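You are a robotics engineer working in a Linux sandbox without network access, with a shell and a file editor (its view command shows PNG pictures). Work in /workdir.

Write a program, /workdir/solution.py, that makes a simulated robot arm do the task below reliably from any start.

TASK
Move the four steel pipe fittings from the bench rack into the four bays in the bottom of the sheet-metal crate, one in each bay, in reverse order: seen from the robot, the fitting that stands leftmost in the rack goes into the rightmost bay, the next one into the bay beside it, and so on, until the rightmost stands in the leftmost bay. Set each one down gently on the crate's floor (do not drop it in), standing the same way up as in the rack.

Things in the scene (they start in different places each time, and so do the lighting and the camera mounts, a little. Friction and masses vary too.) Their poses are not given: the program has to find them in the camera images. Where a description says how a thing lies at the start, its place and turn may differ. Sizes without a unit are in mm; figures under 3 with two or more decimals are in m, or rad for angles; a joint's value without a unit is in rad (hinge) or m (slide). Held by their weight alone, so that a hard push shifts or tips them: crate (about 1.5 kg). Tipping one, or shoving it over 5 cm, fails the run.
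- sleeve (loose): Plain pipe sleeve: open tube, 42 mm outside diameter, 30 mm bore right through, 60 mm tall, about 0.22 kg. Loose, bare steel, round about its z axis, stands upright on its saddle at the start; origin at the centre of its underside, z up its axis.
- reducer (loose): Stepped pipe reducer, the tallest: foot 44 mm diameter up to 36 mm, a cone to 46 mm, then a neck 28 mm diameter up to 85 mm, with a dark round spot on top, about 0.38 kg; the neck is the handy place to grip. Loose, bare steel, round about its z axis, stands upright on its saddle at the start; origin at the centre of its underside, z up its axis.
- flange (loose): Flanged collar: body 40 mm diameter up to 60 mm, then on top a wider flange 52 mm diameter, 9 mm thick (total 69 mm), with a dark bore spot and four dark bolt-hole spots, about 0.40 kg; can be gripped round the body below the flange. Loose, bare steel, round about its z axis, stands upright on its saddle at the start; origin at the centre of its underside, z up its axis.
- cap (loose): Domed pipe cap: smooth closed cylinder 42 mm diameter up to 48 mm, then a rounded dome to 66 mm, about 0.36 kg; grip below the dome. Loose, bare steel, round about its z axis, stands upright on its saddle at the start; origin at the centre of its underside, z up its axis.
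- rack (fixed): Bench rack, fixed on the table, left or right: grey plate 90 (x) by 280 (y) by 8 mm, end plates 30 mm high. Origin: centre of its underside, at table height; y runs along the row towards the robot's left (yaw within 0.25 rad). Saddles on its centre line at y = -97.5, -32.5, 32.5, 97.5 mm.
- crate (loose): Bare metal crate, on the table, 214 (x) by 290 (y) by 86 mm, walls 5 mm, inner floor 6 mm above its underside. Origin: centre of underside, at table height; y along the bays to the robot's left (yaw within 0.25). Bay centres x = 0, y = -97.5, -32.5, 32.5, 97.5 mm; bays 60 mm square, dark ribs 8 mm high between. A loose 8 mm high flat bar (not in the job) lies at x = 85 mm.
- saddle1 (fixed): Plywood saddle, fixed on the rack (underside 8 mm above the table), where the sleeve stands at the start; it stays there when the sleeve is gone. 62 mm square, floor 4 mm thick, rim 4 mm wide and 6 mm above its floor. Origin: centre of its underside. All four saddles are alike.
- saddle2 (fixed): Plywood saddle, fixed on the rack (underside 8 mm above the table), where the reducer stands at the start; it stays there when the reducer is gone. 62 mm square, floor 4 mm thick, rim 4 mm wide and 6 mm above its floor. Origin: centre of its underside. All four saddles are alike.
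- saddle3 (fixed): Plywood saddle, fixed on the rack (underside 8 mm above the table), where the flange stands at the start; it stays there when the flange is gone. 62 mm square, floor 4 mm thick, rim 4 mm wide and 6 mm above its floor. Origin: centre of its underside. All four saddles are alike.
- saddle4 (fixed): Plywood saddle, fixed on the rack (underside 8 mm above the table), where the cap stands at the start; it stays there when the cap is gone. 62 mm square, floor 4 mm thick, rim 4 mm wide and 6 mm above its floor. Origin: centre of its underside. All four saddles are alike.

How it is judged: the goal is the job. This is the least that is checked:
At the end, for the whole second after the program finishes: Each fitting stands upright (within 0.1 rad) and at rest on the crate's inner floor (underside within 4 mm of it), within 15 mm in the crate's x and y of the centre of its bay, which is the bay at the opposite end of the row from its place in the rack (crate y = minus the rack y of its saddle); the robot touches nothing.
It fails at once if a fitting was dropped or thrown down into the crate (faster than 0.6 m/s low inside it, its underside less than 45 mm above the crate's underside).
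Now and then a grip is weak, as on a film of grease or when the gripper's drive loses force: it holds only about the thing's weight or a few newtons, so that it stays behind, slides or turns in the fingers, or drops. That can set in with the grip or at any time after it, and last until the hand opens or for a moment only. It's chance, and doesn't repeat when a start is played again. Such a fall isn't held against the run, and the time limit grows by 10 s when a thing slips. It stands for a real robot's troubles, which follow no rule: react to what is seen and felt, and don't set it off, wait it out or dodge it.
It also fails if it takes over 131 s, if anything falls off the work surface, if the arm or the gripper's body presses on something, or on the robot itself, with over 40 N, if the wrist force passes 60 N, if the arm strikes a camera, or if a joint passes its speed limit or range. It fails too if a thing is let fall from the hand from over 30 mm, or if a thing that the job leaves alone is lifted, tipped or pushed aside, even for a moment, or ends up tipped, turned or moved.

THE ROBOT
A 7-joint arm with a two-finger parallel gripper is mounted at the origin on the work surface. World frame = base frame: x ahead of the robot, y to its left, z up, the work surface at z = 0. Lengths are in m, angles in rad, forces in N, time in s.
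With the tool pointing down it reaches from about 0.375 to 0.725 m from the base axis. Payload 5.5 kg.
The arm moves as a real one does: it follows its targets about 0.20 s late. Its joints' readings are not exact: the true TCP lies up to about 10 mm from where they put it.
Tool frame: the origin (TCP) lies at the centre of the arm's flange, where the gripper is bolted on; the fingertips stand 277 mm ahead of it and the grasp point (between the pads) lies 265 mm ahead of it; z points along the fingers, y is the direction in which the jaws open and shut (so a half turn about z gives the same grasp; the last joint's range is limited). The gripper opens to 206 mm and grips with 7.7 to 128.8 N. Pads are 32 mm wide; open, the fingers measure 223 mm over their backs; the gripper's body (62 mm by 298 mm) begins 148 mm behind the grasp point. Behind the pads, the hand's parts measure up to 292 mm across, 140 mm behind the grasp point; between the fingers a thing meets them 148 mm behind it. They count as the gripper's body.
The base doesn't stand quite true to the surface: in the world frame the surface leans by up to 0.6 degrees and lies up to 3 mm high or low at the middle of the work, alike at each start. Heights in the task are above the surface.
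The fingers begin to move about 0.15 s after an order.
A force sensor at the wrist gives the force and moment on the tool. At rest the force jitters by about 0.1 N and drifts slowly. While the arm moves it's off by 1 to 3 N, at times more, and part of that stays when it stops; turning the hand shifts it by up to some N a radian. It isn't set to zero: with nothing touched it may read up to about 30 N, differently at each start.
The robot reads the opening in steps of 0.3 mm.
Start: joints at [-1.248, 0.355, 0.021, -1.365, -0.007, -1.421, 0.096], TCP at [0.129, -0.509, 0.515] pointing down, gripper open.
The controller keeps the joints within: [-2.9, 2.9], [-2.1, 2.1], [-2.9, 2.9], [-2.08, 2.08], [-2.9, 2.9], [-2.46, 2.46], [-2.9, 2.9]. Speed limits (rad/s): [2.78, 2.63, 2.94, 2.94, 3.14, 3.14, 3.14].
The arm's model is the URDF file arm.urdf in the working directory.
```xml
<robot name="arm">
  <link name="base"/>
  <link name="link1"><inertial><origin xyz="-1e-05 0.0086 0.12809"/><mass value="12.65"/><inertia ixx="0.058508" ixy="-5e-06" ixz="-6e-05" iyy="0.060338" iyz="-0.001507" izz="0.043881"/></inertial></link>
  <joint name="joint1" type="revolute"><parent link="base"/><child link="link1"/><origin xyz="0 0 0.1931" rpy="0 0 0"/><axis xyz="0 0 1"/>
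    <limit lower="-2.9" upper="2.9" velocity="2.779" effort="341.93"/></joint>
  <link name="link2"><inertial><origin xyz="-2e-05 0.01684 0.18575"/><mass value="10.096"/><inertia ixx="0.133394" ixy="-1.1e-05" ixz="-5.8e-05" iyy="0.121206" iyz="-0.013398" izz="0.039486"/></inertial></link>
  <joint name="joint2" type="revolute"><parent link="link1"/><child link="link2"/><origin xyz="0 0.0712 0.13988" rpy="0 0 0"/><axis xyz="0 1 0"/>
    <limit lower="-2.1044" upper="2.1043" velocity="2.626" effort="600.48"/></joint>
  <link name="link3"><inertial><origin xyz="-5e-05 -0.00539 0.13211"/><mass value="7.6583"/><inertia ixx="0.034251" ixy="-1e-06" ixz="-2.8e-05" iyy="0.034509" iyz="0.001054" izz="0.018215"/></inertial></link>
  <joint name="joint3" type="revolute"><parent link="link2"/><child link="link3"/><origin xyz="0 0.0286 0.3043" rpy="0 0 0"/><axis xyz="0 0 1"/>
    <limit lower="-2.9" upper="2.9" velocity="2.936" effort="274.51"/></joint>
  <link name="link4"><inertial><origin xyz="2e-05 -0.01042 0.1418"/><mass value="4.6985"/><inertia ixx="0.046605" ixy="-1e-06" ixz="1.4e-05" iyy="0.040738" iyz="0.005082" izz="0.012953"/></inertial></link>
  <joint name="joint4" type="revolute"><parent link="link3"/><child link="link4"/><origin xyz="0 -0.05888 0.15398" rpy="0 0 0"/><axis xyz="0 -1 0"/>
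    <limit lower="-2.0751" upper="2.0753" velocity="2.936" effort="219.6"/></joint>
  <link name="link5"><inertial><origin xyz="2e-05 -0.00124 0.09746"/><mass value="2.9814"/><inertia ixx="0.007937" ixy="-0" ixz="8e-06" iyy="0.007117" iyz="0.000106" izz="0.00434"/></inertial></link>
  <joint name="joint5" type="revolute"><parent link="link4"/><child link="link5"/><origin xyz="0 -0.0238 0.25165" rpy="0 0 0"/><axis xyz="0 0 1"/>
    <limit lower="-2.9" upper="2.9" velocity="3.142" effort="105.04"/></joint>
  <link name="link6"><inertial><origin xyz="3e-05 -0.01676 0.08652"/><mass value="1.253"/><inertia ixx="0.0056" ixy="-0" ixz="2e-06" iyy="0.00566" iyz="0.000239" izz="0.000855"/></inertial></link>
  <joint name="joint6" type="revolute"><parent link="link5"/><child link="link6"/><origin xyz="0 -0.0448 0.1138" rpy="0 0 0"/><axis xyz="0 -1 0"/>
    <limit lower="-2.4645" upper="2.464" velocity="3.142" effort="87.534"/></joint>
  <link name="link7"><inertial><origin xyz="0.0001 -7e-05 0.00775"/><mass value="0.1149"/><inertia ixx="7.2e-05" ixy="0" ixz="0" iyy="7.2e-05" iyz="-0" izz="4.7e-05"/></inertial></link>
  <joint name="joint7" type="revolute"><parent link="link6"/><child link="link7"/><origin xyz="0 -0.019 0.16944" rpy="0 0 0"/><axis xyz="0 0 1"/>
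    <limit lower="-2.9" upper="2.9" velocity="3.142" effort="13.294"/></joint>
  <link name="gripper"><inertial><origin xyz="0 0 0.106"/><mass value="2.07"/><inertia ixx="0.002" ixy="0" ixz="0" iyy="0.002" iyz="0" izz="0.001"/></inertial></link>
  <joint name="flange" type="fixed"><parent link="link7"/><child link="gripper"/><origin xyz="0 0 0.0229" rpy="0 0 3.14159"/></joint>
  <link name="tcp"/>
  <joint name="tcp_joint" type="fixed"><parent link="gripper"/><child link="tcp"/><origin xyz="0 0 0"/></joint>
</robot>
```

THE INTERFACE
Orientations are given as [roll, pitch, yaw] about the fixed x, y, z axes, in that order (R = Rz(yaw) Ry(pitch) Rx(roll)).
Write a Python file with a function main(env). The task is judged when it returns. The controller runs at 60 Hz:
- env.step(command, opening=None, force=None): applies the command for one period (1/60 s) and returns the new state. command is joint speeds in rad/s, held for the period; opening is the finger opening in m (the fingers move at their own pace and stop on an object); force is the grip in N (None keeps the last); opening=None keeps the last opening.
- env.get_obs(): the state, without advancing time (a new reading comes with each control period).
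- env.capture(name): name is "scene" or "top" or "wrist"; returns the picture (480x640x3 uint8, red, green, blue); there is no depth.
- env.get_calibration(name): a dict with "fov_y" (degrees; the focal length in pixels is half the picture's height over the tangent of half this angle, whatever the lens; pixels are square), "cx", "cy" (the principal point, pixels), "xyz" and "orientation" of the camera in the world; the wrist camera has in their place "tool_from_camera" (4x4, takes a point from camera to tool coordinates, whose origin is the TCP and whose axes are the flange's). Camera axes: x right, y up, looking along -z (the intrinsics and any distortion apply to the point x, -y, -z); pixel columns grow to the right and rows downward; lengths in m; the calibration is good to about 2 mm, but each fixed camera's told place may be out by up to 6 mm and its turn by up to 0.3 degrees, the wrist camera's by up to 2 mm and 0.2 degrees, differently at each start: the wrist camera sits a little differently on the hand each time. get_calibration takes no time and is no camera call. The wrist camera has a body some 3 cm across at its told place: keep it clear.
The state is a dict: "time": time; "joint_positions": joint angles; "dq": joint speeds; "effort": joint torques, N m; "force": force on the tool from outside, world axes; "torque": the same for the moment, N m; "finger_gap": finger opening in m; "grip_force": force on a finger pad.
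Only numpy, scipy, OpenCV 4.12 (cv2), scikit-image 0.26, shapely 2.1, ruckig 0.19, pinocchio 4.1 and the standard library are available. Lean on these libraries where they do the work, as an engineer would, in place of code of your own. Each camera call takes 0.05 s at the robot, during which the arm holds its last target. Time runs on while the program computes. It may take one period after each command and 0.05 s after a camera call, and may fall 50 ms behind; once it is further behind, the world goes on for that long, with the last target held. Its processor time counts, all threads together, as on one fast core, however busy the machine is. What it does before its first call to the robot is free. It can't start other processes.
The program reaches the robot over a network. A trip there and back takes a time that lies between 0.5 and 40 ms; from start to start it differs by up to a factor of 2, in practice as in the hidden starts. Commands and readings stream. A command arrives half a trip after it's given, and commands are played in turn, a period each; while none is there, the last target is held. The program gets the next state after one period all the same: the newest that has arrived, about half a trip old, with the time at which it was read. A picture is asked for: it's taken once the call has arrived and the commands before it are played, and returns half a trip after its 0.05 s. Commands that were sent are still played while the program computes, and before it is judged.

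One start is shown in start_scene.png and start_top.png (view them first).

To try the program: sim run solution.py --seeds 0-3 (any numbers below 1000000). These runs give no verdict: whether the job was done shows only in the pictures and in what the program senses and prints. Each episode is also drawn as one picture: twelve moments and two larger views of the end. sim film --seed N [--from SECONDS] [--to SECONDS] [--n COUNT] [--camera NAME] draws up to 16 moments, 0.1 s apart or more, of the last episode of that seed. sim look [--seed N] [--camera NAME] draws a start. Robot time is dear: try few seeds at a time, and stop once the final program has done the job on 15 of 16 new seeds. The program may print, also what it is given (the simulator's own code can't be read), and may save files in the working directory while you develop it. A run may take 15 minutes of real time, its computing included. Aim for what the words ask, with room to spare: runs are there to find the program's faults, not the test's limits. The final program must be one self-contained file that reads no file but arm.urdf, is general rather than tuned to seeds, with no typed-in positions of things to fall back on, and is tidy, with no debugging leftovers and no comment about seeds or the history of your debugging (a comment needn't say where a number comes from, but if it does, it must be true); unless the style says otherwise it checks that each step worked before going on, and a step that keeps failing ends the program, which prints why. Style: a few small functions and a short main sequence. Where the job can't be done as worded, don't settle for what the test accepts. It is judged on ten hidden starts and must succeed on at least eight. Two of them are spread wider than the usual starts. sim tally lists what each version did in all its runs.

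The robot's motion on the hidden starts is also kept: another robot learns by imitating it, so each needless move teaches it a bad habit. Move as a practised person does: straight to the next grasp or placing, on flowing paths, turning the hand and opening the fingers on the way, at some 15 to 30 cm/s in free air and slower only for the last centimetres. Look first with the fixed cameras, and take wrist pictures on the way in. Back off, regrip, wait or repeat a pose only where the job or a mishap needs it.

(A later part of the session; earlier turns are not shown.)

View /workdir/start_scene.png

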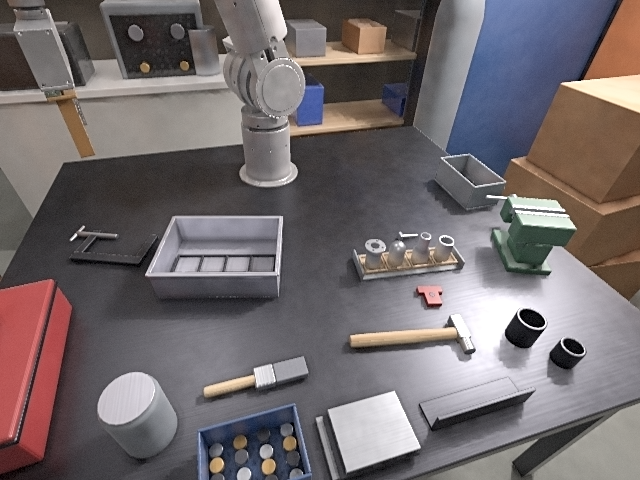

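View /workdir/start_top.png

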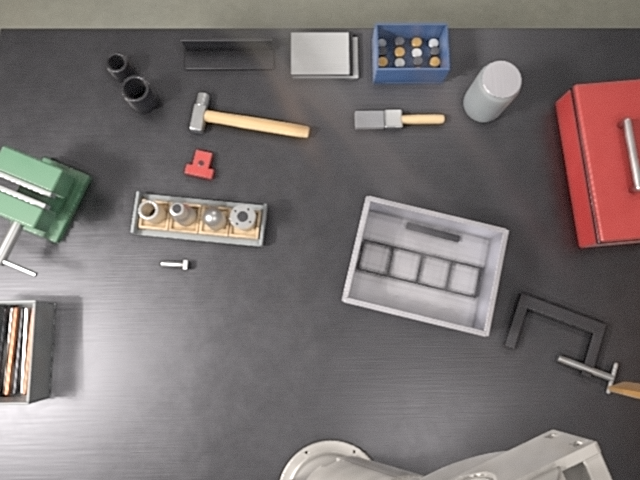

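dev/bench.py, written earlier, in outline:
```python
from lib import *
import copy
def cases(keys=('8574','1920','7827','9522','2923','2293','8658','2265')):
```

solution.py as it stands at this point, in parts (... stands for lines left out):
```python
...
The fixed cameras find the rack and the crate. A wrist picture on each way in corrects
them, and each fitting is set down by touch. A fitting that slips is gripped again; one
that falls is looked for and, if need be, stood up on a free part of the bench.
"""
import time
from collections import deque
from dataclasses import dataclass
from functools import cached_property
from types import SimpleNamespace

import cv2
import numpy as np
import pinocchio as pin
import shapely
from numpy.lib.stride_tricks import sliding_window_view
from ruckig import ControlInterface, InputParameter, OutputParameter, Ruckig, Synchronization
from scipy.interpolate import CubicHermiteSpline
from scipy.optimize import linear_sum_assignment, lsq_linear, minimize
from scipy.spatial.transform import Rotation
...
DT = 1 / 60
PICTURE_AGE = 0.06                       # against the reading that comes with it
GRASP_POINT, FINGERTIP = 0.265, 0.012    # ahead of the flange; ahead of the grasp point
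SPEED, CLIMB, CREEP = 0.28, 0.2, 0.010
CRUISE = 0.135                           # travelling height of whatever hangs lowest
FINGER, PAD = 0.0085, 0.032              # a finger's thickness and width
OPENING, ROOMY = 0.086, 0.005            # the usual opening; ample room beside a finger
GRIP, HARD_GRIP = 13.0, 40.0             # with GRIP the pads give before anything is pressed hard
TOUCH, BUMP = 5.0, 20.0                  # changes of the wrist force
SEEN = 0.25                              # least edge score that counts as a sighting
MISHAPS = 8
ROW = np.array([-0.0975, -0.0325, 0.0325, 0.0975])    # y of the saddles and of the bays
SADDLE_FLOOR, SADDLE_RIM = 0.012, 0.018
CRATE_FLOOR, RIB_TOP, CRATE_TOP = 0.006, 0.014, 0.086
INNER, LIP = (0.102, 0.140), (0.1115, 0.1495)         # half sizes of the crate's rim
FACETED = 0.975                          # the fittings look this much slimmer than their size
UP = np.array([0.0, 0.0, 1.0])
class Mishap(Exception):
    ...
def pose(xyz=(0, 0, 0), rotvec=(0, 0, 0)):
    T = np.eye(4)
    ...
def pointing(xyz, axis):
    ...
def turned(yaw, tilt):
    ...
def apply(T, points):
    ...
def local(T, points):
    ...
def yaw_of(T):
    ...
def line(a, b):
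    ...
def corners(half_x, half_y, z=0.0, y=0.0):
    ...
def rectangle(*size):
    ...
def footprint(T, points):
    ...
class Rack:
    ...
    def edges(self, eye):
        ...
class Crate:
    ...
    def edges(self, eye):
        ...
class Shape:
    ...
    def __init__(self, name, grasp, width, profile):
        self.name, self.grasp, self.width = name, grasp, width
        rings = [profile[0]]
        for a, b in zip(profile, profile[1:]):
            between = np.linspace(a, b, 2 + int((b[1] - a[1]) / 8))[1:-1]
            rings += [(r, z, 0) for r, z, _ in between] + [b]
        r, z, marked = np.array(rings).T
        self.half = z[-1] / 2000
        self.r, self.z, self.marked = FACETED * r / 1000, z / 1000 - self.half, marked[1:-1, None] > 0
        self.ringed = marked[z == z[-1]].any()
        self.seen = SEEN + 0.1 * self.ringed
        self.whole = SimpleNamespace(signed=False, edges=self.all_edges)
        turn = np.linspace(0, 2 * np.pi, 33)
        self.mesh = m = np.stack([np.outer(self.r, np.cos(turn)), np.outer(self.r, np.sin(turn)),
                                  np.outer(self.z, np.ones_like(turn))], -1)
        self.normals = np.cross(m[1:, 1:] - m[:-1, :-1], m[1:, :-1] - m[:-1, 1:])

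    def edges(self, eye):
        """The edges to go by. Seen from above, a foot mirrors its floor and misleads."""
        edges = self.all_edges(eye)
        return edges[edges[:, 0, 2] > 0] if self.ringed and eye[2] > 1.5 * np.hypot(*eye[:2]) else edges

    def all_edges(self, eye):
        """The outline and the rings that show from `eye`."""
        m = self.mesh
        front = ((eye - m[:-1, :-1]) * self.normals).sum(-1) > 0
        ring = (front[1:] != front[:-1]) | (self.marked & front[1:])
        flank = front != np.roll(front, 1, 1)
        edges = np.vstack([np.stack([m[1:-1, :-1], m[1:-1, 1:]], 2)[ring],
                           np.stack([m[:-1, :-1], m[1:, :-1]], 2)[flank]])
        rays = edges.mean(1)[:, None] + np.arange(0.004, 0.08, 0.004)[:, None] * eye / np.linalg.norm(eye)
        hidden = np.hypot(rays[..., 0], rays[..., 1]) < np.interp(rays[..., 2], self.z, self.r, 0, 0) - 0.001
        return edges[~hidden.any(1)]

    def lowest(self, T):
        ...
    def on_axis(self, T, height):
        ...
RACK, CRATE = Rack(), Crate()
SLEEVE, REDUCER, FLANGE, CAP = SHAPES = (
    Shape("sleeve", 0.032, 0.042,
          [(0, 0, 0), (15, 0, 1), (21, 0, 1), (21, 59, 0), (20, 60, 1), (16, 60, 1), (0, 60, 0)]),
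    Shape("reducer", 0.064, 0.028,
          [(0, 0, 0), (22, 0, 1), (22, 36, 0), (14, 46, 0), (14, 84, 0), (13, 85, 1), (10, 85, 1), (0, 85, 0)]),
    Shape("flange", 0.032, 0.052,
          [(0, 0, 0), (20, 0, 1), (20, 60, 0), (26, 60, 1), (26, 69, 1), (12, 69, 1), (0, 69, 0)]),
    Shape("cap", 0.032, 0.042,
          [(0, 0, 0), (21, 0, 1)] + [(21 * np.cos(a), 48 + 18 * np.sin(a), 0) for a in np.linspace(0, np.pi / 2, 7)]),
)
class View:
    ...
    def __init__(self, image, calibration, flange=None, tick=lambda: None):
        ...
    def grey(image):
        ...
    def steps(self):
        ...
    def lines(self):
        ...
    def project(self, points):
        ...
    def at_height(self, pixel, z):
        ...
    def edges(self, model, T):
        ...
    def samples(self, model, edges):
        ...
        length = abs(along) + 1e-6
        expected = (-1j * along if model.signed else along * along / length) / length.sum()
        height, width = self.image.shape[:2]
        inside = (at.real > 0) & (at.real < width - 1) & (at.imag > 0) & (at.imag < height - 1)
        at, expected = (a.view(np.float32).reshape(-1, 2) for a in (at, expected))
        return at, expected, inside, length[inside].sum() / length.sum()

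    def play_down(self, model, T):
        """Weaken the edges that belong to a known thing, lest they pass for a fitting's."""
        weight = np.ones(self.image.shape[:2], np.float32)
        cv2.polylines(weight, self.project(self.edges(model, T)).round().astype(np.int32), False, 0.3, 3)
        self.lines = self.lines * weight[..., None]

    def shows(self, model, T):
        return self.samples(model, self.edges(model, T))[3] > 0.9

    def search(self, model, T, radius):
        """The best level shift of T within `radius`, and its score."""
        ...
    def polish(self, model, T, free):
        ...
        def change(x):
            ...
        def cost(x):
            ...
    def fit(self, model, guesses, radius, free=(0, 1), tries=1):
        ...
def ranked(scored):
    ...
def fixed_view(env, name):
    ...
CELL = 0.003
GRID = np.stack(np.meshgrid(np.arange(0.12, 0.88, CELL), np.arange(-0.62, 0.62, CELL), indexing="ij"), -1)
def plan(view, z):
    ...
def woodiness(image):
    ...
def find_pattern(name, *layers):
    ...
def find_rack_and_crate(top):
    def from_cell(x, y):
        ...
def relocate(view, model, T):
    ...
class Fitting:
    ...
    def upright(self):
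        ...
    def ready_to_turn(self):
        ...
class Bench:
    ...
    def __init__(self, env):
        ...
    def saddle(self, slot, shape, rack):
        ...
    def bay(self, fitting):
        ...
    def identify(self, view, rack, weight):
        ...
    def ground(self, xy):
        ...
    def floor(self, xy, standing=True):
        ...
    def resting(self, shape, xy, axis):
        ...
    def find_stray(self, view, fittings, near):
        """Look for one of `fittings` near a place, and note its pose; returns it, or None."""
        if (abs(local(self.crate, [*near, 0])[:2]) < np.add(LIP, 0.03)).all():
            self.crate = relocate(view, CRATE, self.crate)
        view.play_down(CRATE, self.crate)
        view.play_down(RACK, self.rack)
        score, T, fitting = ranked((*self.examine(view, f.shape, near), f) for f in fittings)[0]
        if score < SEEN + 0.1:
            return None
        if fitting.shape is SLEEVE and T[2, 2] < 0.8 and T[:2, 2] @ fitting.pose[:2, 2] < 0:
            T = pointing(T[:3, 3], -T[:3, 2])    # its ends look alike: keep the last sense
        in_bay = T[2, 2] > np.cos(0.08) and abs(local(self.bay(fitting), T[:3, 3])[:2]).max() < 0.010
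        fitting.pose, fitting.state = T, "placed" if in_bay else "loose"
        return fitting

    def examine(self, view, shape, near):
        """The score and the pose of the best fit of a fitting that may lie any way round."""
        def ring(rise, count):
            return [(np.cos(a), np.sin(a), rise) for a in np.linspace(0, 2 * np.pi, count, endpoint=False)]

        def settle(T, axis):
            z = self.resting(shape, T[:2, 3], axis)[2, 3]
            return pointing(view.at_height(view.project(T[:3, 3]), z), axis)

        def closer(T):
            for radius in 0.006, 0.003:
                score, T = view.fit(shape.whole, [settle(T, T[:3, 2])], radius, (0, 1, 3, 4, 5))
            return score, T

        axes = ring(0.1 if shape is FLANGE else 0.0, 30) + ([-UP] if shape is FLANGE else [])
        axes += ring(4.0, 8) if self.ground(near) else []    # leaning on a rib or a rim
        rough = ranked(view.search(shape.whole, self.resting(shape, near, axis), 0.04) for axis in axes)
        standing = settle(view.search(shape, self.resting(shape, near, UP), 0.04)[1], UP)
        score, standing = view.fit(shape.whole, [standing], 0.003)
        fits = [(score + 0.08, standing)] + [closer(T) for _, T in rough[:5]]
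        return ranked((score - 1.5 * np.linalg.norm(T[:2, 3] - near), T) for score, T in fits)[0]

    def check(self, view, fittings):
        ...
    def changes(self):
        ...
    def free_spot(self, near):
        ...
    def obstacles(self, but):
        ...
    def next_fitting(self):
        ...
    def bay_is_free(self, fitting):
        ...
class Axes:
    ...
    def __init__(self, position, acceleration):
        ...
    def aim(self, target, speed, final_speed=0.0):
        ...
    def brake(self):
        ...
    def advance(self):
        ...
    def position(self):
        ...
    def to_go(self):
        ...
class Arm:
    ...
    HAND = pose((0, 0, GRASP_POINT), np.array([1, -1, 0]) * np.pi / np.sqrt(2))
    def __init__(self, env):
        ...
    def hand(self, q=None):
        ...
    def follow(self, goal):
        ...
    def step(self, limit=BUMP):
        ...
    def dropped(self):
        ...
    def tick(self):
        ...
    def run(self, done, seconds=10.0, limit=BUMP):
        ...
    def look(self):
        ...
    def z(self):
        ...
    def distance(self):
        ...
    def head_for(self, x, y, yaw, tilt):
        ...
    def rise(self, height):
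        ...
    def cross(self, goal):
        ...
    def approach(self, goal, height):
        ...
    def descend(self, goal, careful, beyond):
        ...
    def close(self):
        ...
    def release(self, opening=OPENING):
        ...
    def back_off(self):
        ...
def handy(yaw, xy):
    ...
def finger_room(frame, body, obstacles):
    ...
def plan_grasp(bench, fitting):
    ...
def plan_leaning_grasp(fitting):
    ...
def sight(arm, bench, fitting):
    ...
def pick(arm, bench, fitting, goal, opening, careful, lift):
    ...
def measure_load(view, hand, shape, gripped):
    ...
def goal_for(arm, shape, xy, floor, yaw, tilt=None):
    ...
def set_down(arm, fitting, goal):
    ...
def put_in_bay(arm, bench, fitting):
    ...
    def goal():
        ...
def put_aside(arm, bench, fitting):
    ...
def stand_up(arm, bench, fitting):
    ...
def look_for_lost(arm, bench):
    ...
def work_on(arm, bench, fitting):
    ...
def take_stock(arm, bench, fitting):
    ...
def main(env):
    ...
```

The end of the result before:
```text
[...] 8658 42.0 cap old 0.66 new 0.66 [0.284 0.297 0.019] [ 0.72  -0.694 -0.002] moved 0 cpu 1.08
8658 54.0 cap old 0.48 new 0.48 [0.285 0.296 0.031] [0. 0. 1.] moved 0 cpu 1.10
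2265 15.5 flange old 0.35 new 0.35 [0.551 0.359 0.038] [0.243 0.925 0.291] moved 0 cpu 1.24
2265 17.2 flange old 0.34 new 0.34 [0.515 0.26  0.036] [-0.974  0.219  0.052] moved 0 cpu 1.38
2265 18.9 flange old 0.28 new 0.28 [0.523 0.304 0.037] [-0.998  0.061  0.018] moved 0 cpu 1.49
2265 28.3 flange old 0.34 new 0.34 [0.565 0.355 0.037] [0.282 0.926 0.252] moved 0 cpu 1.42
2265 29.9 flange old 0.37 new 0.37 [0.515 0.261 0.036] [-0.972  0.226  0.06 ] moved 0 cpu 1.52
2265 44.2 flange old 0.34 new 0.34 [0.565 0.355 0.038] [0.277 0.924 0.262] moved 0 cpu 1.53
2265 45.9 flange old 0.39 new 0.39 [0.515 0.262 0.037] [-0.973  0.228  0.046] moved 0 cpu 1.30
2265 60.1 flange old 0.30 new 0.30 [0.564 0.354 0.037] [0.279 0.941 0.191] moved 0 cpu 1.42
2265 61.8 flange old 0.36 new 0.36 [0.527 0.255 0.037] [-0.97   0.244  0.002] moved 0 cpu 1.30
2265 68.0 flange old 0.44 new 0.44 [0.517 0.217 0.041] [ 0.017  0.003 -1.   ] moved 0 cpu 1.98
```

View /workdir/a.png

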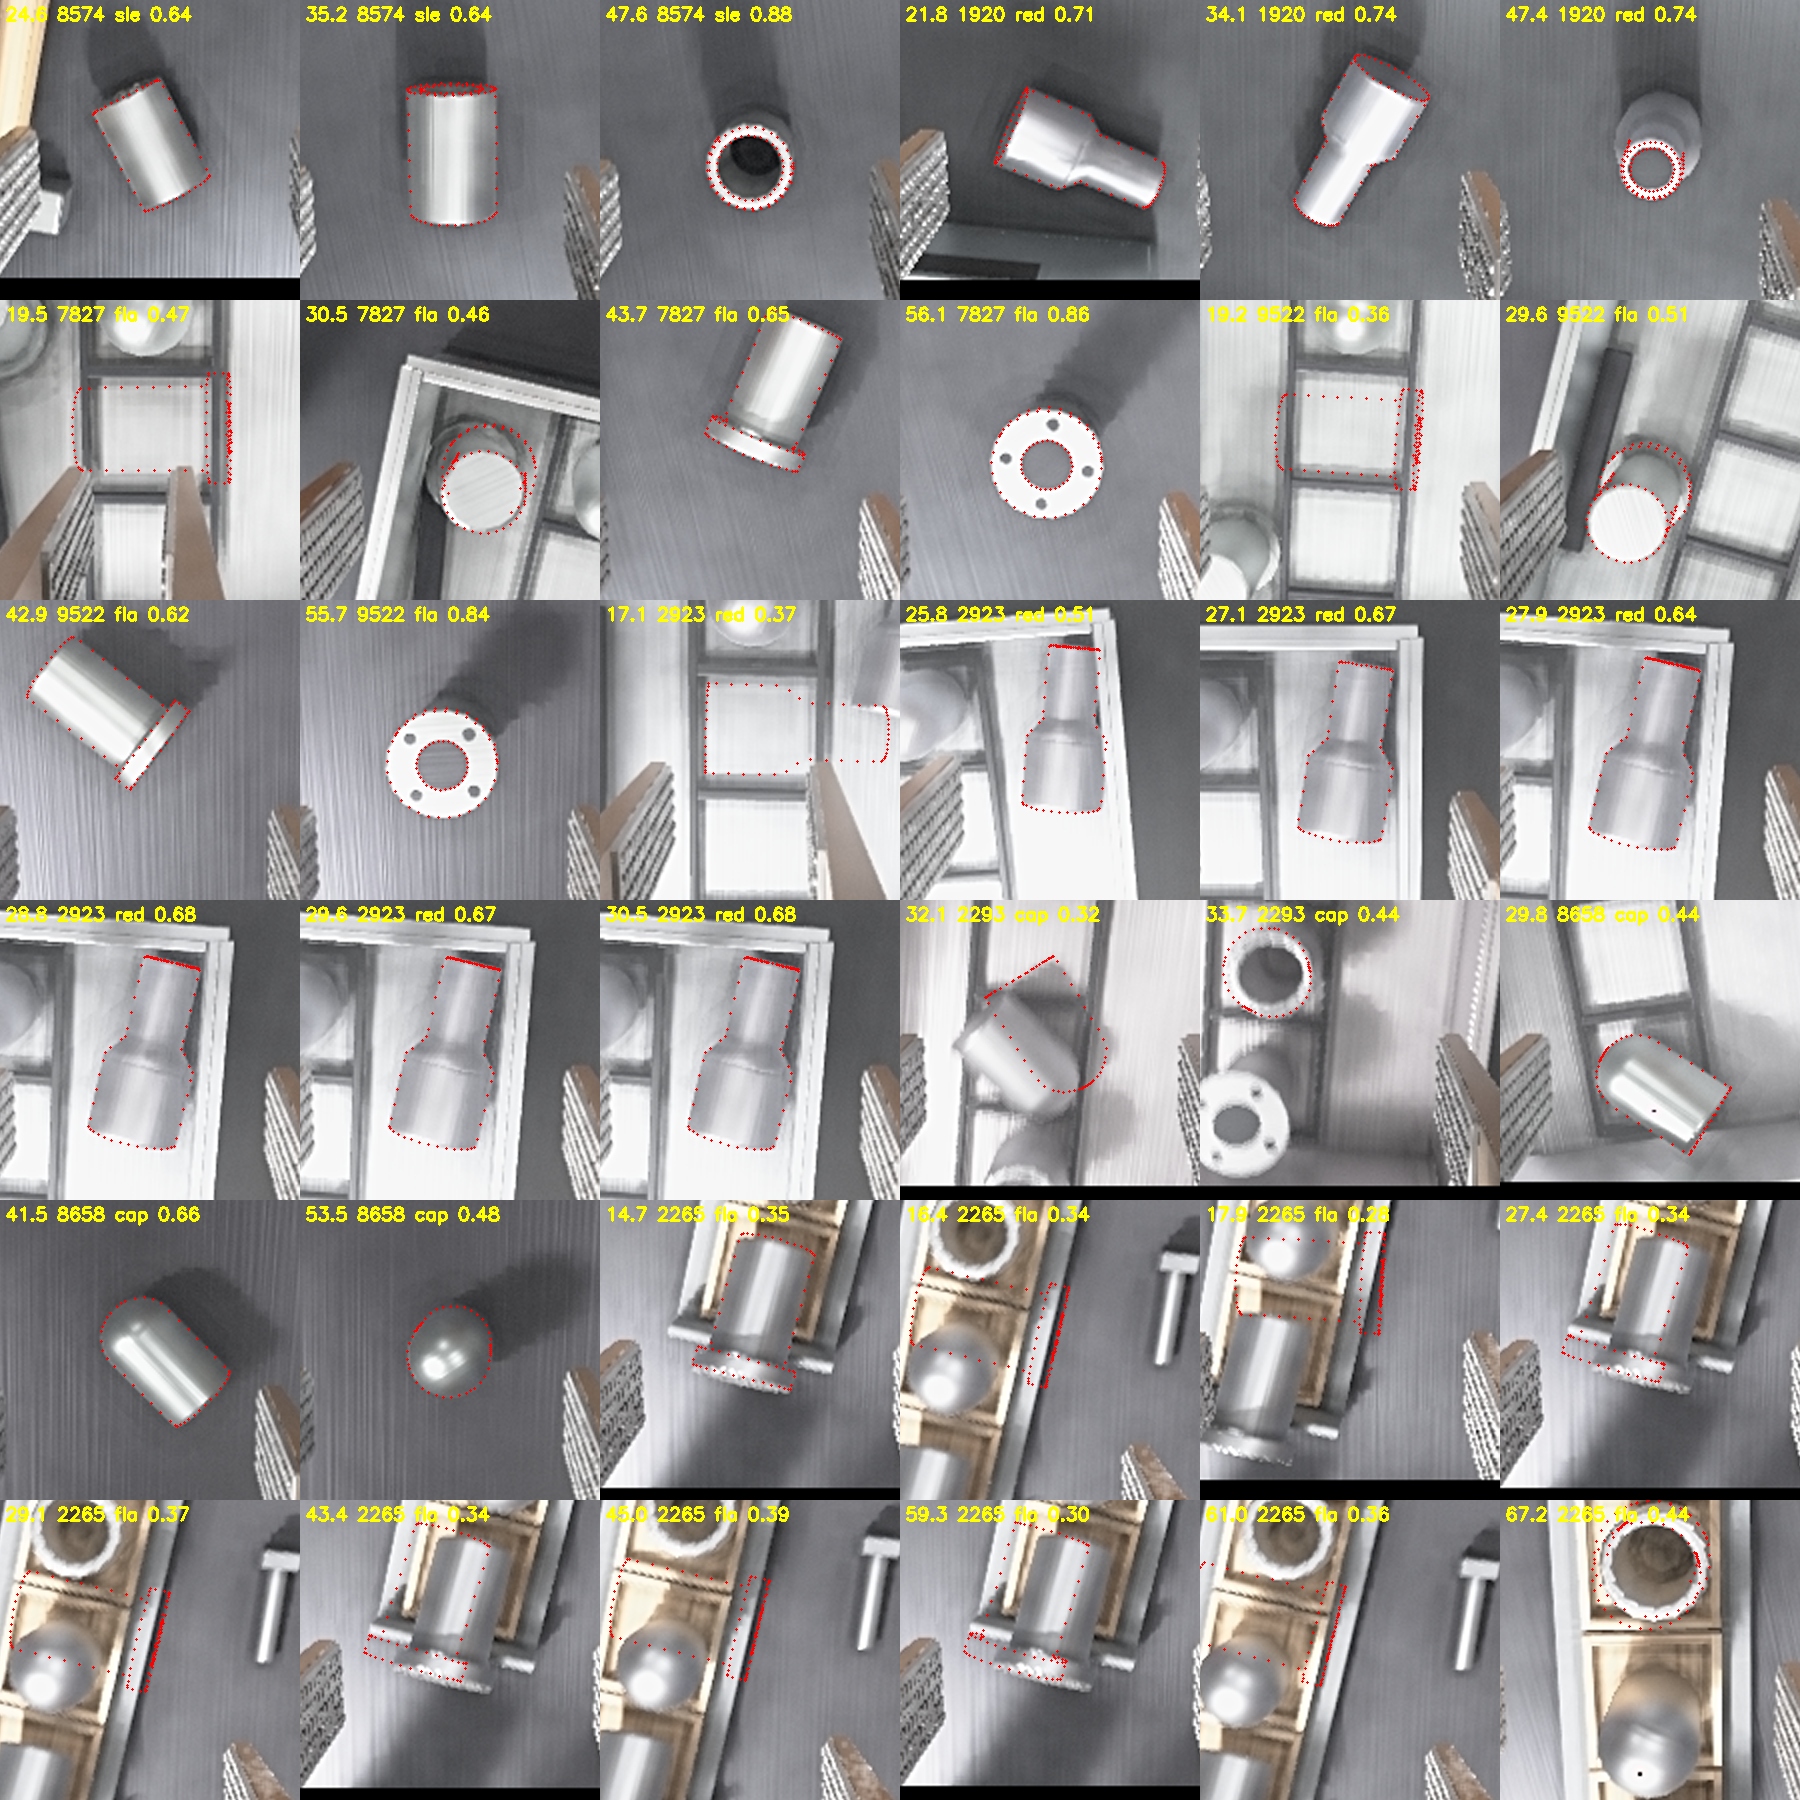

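```bash
cd /workdir && python3 - <<'E'
s=open('solution.py').read()
def rep(a,b):
    global s
    assert s.count(a)==1,a
    s=s.replace(a,b)
rep("""        self.whole = SimpleNamespace(signed=False, edges=self.all_edges)
""","""        self.whole = SimpleNamespace(signed=False, edges=self.all_edges)
        self.shiny = SimpleNamespace(signed=False, edges=partial(self.all_edges, sheen=True))
""")
rep("import cached_property","import cached_property, partial")
rep('''    def all_edges(self, eye):
        """The outline and the rings that show from `eye`."""''','''    def all_edges(self, eye, sheen=False):
        """The outline and the rings that show from `eye`, and if wanted the streaks of its sheen."""''')
rep("""        flank = front != np.roll(front, 1, 1)
""","""        flank = front != np.roll(front, 1, 1)
        if sheen:
            flank[:, ::3] |= front[:, ::3] & (np.diff(self.r) == 0)[:, None]
""")
rep('''    def play_down(self, model, T):
        """Weaken the edges that belong to a known thing, lest they pass for a fitting's."""
        weight = np.ones(self.image.shape[:2], np.float32)
        cv2.polylines(weight, self.project(self.edges(model, T)).round().astype(np.int32), False, 0.3, 3)
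        self.lines = self.lines * weight[..., None]
''','''    def unexplained(self, fittings):
        """1 for each pixel that shows neither plywood nor one of `fittings`, else 0."""
        mask = np.float32(woodiness(self.image) < 0.1)
        mask = cv2.dilate(mask, np.ones((3, 3)))
        for f in fittings:
            outline = cv2.convexHull(self.project(apply(f.pose, f.shape.mesh)).reshape(-1, 2).astype(np.int32))
            cv2.fillConvexPoly(mask, outline, 0)
            cv2.polylines(mask, [outline], True, 0, 7)
        return mask

    def play_down(self, fixtures, fittings):
        """Weaken the edges of known things, lest they pass for a stray fitting's."""
        weight = np.ones(self.image.shape[:2], np.float32)
        for model, T in fixtures:
            cv2.polylines(weight, self.project(self.edges(model, T)).round().astype(np.int32), False, 0.3, 3)
        self.lines = self.lines * (weight * self.unexplained(fittings))[..., None]
''')
rep("""        view.play_down(CRATE, self.crate)
        view.play_down(RACK, self.rack)
""","""        known = [f for f in self.fittings if f.state in ("racked", "placed") and f not in fittings]
        view.play_down([(RACK, self.rack), (CRATE, self.crate)], known)
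""")
rep("""            return score, T

        axes = ring""","""            sheen = view.search(shape.shiny, T, 0.001)[0]
            return (score + sheen) / 2 if abs(T[2,2])<.8 else score, T

        axes = ring""")
rep("rough = ranked(view.search(shape.whole, self.resting(shape, near, axis), 0.04) for axis in axes)","rough = ranked(view.search(shape.shiny, self.resting(shape, near, axis), 0.04) for axis in axes)")
open('solution.py','w').write(s)
E
python3 dev/bench.py
```

View /workdir/a.png

```text
8574 25.6 sleeve old 0.65 new 0.58 [0.748 0.216 0.016] [-0.441  0.898 -0.004] moved 1 cpu 1.49
8574 35.9 sleeve old 0.64 new 0.58 [ 0.403 -0.08   0.019] [-0.175 -0.985  0.007] moved 0 cpu 1.31
8574 48.5 sleeve old 0.91 new 0.88 [ 0.404 -0.076  0.028] [0. 0. 1.] moved 0 cpu 1.40
1920 22.7 reducer old 0.75 new 0.68 [ 0.423 -0.031  0.019] [-0.904  0.412 -0.113] moved 1 cpu 1.23
1920 35.1 reducer old 0.73 new 0.67 [ 0.36  -0.198  0.018] [ 0.476  0.868 -0.14 ] moved 0 cpu 1.14
1920 48.3 reducer old 0.85 new 0.74 [ 0.358 -0.204  0.04 ] [0. 0. 1.] moved 10 cpu 1.33
7827 20.3 flange old 0.48 new 0.26 [ 0.627 -0.249  0.038] [ 0.015  0.058 -0.998] moved 53 cpu 1.97
7827 31.2 flange old 0.51 new 0.46 [ 0.659 -0.358  0.04 ] [ 0.028  0.073 -0.997] moved 4 cpu 1.97
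7827 44.4 flange old 0.71 new 0.56 [ 0.318 -0.26   0.024] [0.585 0.802 0.121] moved 0 cpu 1.55
7827 56.8 flange old 0.86 new 0.86 [ 0.317 -0.264  0.033] [0. 0. 1.] moved 0 cpu 1.72
9522 20.0 flange old 0.50 new 0.30 [ 0.446 -0.267  0.039] [ 0.034  0.176 -0.984] moved 5 cpu 2.00
9522 30.3 flange old 0.61 new 0.51 [ 0.526 -0.207  0.04 ] [-0.022  0.018 -1.   ] moved 0 cpu 1.91
9522 43.7 flange old 0.67 new 0.54 [0.277 0.299 0.021] [-0.775  0.624  0.098] moved 0 cpu 1.39
9522 56.3 flange old 0.85 new 0.84 [0.28  0.296 0.033] [0. 0. 1.] moved 0 cpu 1.32
2923 17.9 reducer old 0.36 new 0.23 [ 0.617 -0.196  0.043] [0. 0. 1.] moved 3 cpu 2.35
2923 26.5 reducer old 0.59 new 0.41 [ 0.543 -0.301  0.019] [-0.073 -0.991 -0.115] moved 0 cpu 2.53
2923 27.9 reducer old 0.66 new 0.58 [ 0.542 -0.301  0.019] [-0.077 -0.994 -0.071] moved 0 cpu 2.22
2923 28.7 reducer old 0.65 new 0.57 [ 0.542 -0.301  0.019] [-0.073 -0.995 -0.074] moved 0 cpu 2.42
2923 29.5 reducer old 0.69 new 0.58 [ 0.542 -0.301  0.019] [-0.071 -0.993 -0.098] moved 0 cpu 1.97
2923 30.4 reducer old 0.65 new 0.57 [ 0.542 -0.301  0.019] [-0.073 -0.992 -0.098] moved 0 cpu 2.17
2923 31.3 reducer old 0.65 new 0.57 [ 0.542 -0.301  0.019] [-0.074 -0.993 -0.096] moved 0 cpu 2.52
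2293 32.9 cap old 0.32 new 0.30 [0.468 0.257 0.033] [-0.654  0.755 -0.047] moved 23 cpu 1.81
2293 34.6 cap old 0.45 new 0.30 [0.421 0.37  0.037] [0. 0. 1.] moved 69 cpu 2.05
8658 30.8 cap old 0.35 new 0.34 [ 0.425 -0.027  0.032] [ 0.799 -0.598  0.065] moved 1 cpu 1.92
8658 42.0 cap old 0.66 new 0.64 [0.284 0.297 0.019] [ 0.721 -0.693  0.007] moved 0 cpu 1.28
8658 54.0 cap old 0.48 new 0.48 [0.285 0.296 0.031] [0. 0. 1.] moved 0 cpu 1.30
2265 15.5 flange old 0.35 new 0.30 [0.551 0.359 0.038] [0.237 0.931 0.279] moved 1 cpu 1.65
2265 17.2 flange old 0.34 new 0.23 [0.454 0.254 0.032] [0. 0. 1.] moved 61 cpu 1.32
2265 18.9 flange old 0.28 new 0.24 [0.522 0.362 0.042] [-0.018  0.016 -1.   ] moved 58 cpu 1.86
2265 28.3 flange old 0.34 new 0.30 [0.566 0.356 0.037] [0.267 0.929 0.257] moved 1 cpu 1.74
2265 29.9 flange old 0.37 new 0.23 [0.454 0.253 0.032] [0. 0. 1.] moved 61 cpu 1.51
2265 44.2 flange old 0.34 new 0.30 [0.565 0.355 0.037] [0.267 0.926 0.267] moved 1 cpu 1.66
2265 45.9 flange old 0.39 new 0.23 [0.454 0.255 0.032] [0. 0. 1.] moved 62 cpu 1.27
2265 60.1 flange old 0.30 new 0.28 [0.55  0.357 0.037] [0.244 0.951 0.188] moved 15 cpu 1.84
2265 61.8 flange old 0.36 new 0.21 [0.454 0.255 0.032] [0. 0. 1.] moved 73 cpu 1.44
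2265 68.0 flange old 0.44 new 0.16 [0.526 0.297 0.036] [-0.971  0.225  0.082] moved 81 cpu 2.18
```

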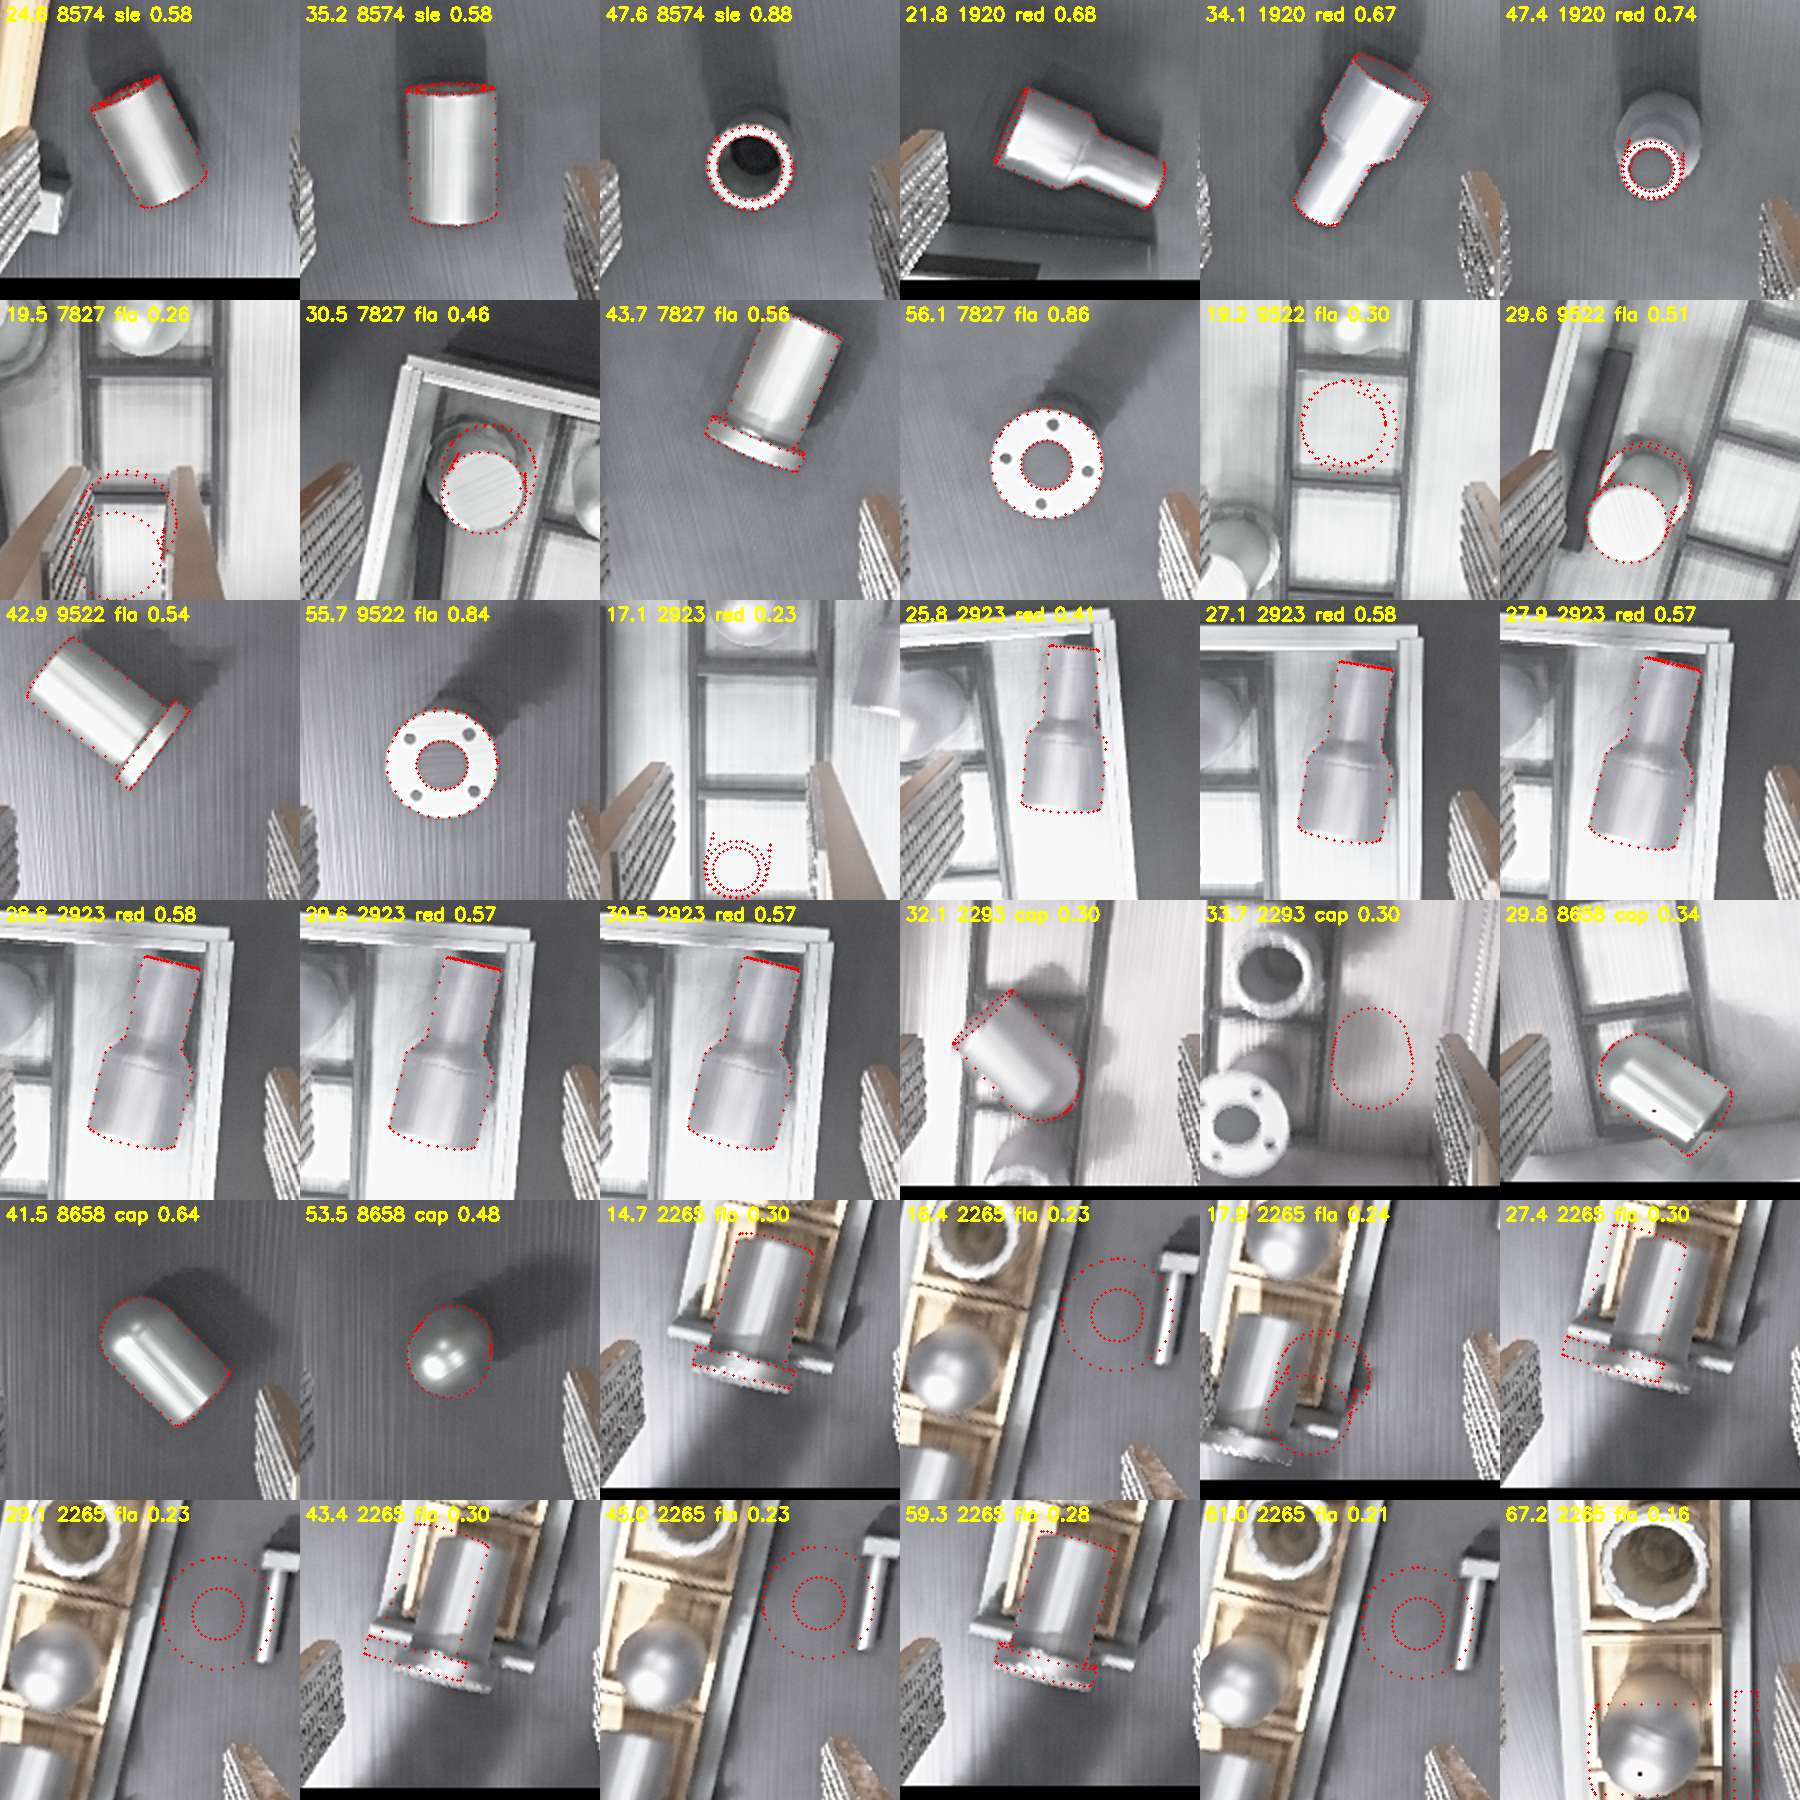

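```bash
cd /workdir && cat > dev/t26.py <<'E'
from bench import *
f0=Bench.examine;last=[None]
def ex(*a):last[0]=f0(*a);return last[0]
Bench.examine=ex
for key,t,b,f,v,near,T0,sc in cases():
    if key=='2265' and t>62 or key=='2923' and t>27:continue
    raw=v.lines;st=f.state,f.pose;r=b.find_stray(v,[f],near);f.state,f.pose=st
    s2,T=last[0];sh=f.shape;o=[]
    def only(eye):
        m=sh.mesh;front=((eye-m[:-1,:-1])*sh.normals).sum(-1)>0
        ok=front&np.roll(front,2,1)&np.roll(front,-2,1)&(np.diff(sh.r)==0)[:,None]
        return np.stack([m[:-1,:-1],m[1:,:-1]],2)[ok]
    M=SimpleNamespace(signed=False,edges=only)
    for L in v.lines,raw:
        v.lines=L
        for TT in T,T0:
            o+=[v.polish(sh.whole,TT,(0,1))[0],v.polish(sh.whole,TT,range(6))[0],v.search(M,TT,.0005)[0] if abs(TT[2,2])<.8 else 0]
    print(key,f'{t:4.1f}',sh.name[:3],f'{s2:.2f} up {T[2,2]:5.2f}',*[np.round(x,2) for x in np.reshape(o,(4,3))])
E
python3 dev/t26.py
```

```text
8574 25.6 sle 0.58 up -0.00 [0.59 0.67 0.47] [0.58 0.67 0.46] [0.59 0.67 0.47] [0.58 0.67 0.46]
8574 35.9 sle 0.58 up  0.01 [0.64 0.64 0.42] [0.64 0.65 0.45] [0.64 0.64 0.42] [0.64 0.65 0.45]
8574 48.5 sle 0.88 up  1.00 [0.8  0.82 0.  ] [0.8  0.82 0.  ] [0.8  0.82 0.  ] [0.8  0.82 0.  ]
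1920 22.7 red 0.68 up -0.11 [0.74 0.74 0.51] [0.73 0.74 0.49] [0.74 0.74 0.51] [0.73 0.74 0.49]
1920 35.1 red 0.67 up -0.14 [0.74 0.75 0.45] [0.73 0.75 0.47] [0.74 0.75 0.45] [0.73 0.75 0.47]
1920 48.3 red 0.74 up  1.00 [0.67 0.72 0.  ] [0.62 0.65 0.  ] [0.67 0.72 0.  ] [0.62 0.65 0.  ]
7827 20.3 fla 0.26 up -1.00 [0.32 0.32 0.  ] [ 0.38  0.41 -0.05] [0.38 0.38 0.  ] [ 0.47  0.51 -0.12]
7827 31.2 fla 0.46 up -1.00 [0.5 0.5 0. ] [0.51 0.52 0.  ] [0.5 0.5 0. ] [0.51 0.52 0.  ]
7827 44.4 fla 0.56 up  0.12 [0.67 0.69 0.31] [0.67 0.69 0.31] [0.67 0.69 0.31] [0.67 0.69 0.31]
7827 56.8 fla 0.86 up  1.00 [0.78 0.83 0.  ] [0.78 0.83 0.  ] [0.78 0.83 0.  ] [0.78 0.83 0.  ]
9522 20.0 fla 0.30 up -0.98 [0.33 0.34 0.  ] [ 0.27  0.28 -0.08] [0.33 0.34 0.  ] [ 0.39  0.43 -0.22]
9522 30.3 fla 0.51 up -1.00 [0.55 0.56 0.  ] [0.55 0.56 0.  ] [0.61 0.61 0.  ] [0.61 0.61 0.  ]
9522 43.7 fla 0.54 up  0.10 [0.67 0.67 0.33] [0.67 0.67 0.35] [0.67 0.67 0.33] [0.67 0.67 0.35]
9522 56.3 fla 0.84 up  1.00 [0.77 0.77 0.  ] [0.77 0.77 0.  ] [0.77 0.77 0.  ] [0.77 0.77 0.  ]
2923 17.9 red 0.23 up  1.00 [0.2  0.21 0.  ] [0.2  0.21 0.  ] [0.25 0.26 0.  ] [0.28 0.29 0.  ]
2923 26.5 red 0.41 up -0.12 [0.49 0.49 0.33] [0.48 0.49 0.36] [0.6  0.6  0.33] [0.59 0.6  0.37]
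2293 32.9 cap 0.30 up -0.05 [0.31 0.33 0.35] [0.34 0.34 0.09] [0.46 0.55 0.37] [0.35 0.35 0.09]
2293 34.6 cap 0.30 up  1.00 [0.24 0.27 0.  ] [0.14 0.16 0.  ] [0.25 0.27 0.  ] [0.62 0.63 0.  ]
8658 30.8 cap 0.34 up  0.06 [0.37 0.38 0.26] [0.37 0.48 0.26] [0.47 0.49 0.33] [0.5  0.52 0.31]
8658 42.0 cap 0.64 up  0.01 [0.66 0.66 0.56] [0.66 0.66 0.56] [0.66 0.66 0.56] [0.66 0.66 0.56]
8658 54.0 cap 0.48 up  1.00 [0.4  0.44 0.  ] [0.4  0.44 0.  ] [0.4  0.44 0.  ] [0.4  0.44 0.  ]
2265 15.5 fla 0.30 up  0.28 [0.39 0.42 0.23] [0.39 0.41 0.25] [0.43 0.45 0.26] [0.44 0.47 0.29]
2265 17.2 fla 0.23 up  1.00 [0.2  0.24 0.  ] [ 0.33  0.34 -0.04] [0.22 0.25 0.  ] [ 0.39  0.41 -0.02]
2265 18.9 fla 0.24 up -1.00 [0.27 0.27 0.  ] [ 0.34  0.36 -0.1 ] [0.25 0.25 0.  ] [ 0.36  0.37 -0.16]
2265 28.3 fla 0.30 up  0.26 [0.38 0.38 0.18] [0.38 0.38 0.17] [0.38 0.41 0.27] [0.4  0.42 0.27]
2265 29.9 fla 0.23 up  1.00 [0.21 0.23 0.  ] [ 0.36  0.37 -0.06] [0.24 0.24 0.  ] [ 0.43  0.44 -0.03]
2265 44.2 fla 0.30 up  0.27 [0.38 0.38 0.19] [0.38 0.38 0.15] [0.39 0.42 0.3 ] [0.4  0.42 0.25]
2265 45.9 fla 0.23 up  1.00 [0.21 0.23 0.  ] [ 0.35  0.35 -0.04] [0.21 0.24 0.  ] [0.47 0.49 0.06]
2265 60.1 fla 0.28 up  0.19 [0.36 0.36 0.24] [0.36 0.36 0.17] [0.39 0.41 0.24] [0.39 0.39 0.26]
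2265 61.8 fla 0.21 up  1.00 [0.18 0.22 0.  ] [ 0.33  0.33 -0.04] [0.19 0.22 0.  ] [ 0.46  0.49 -0.06]
```

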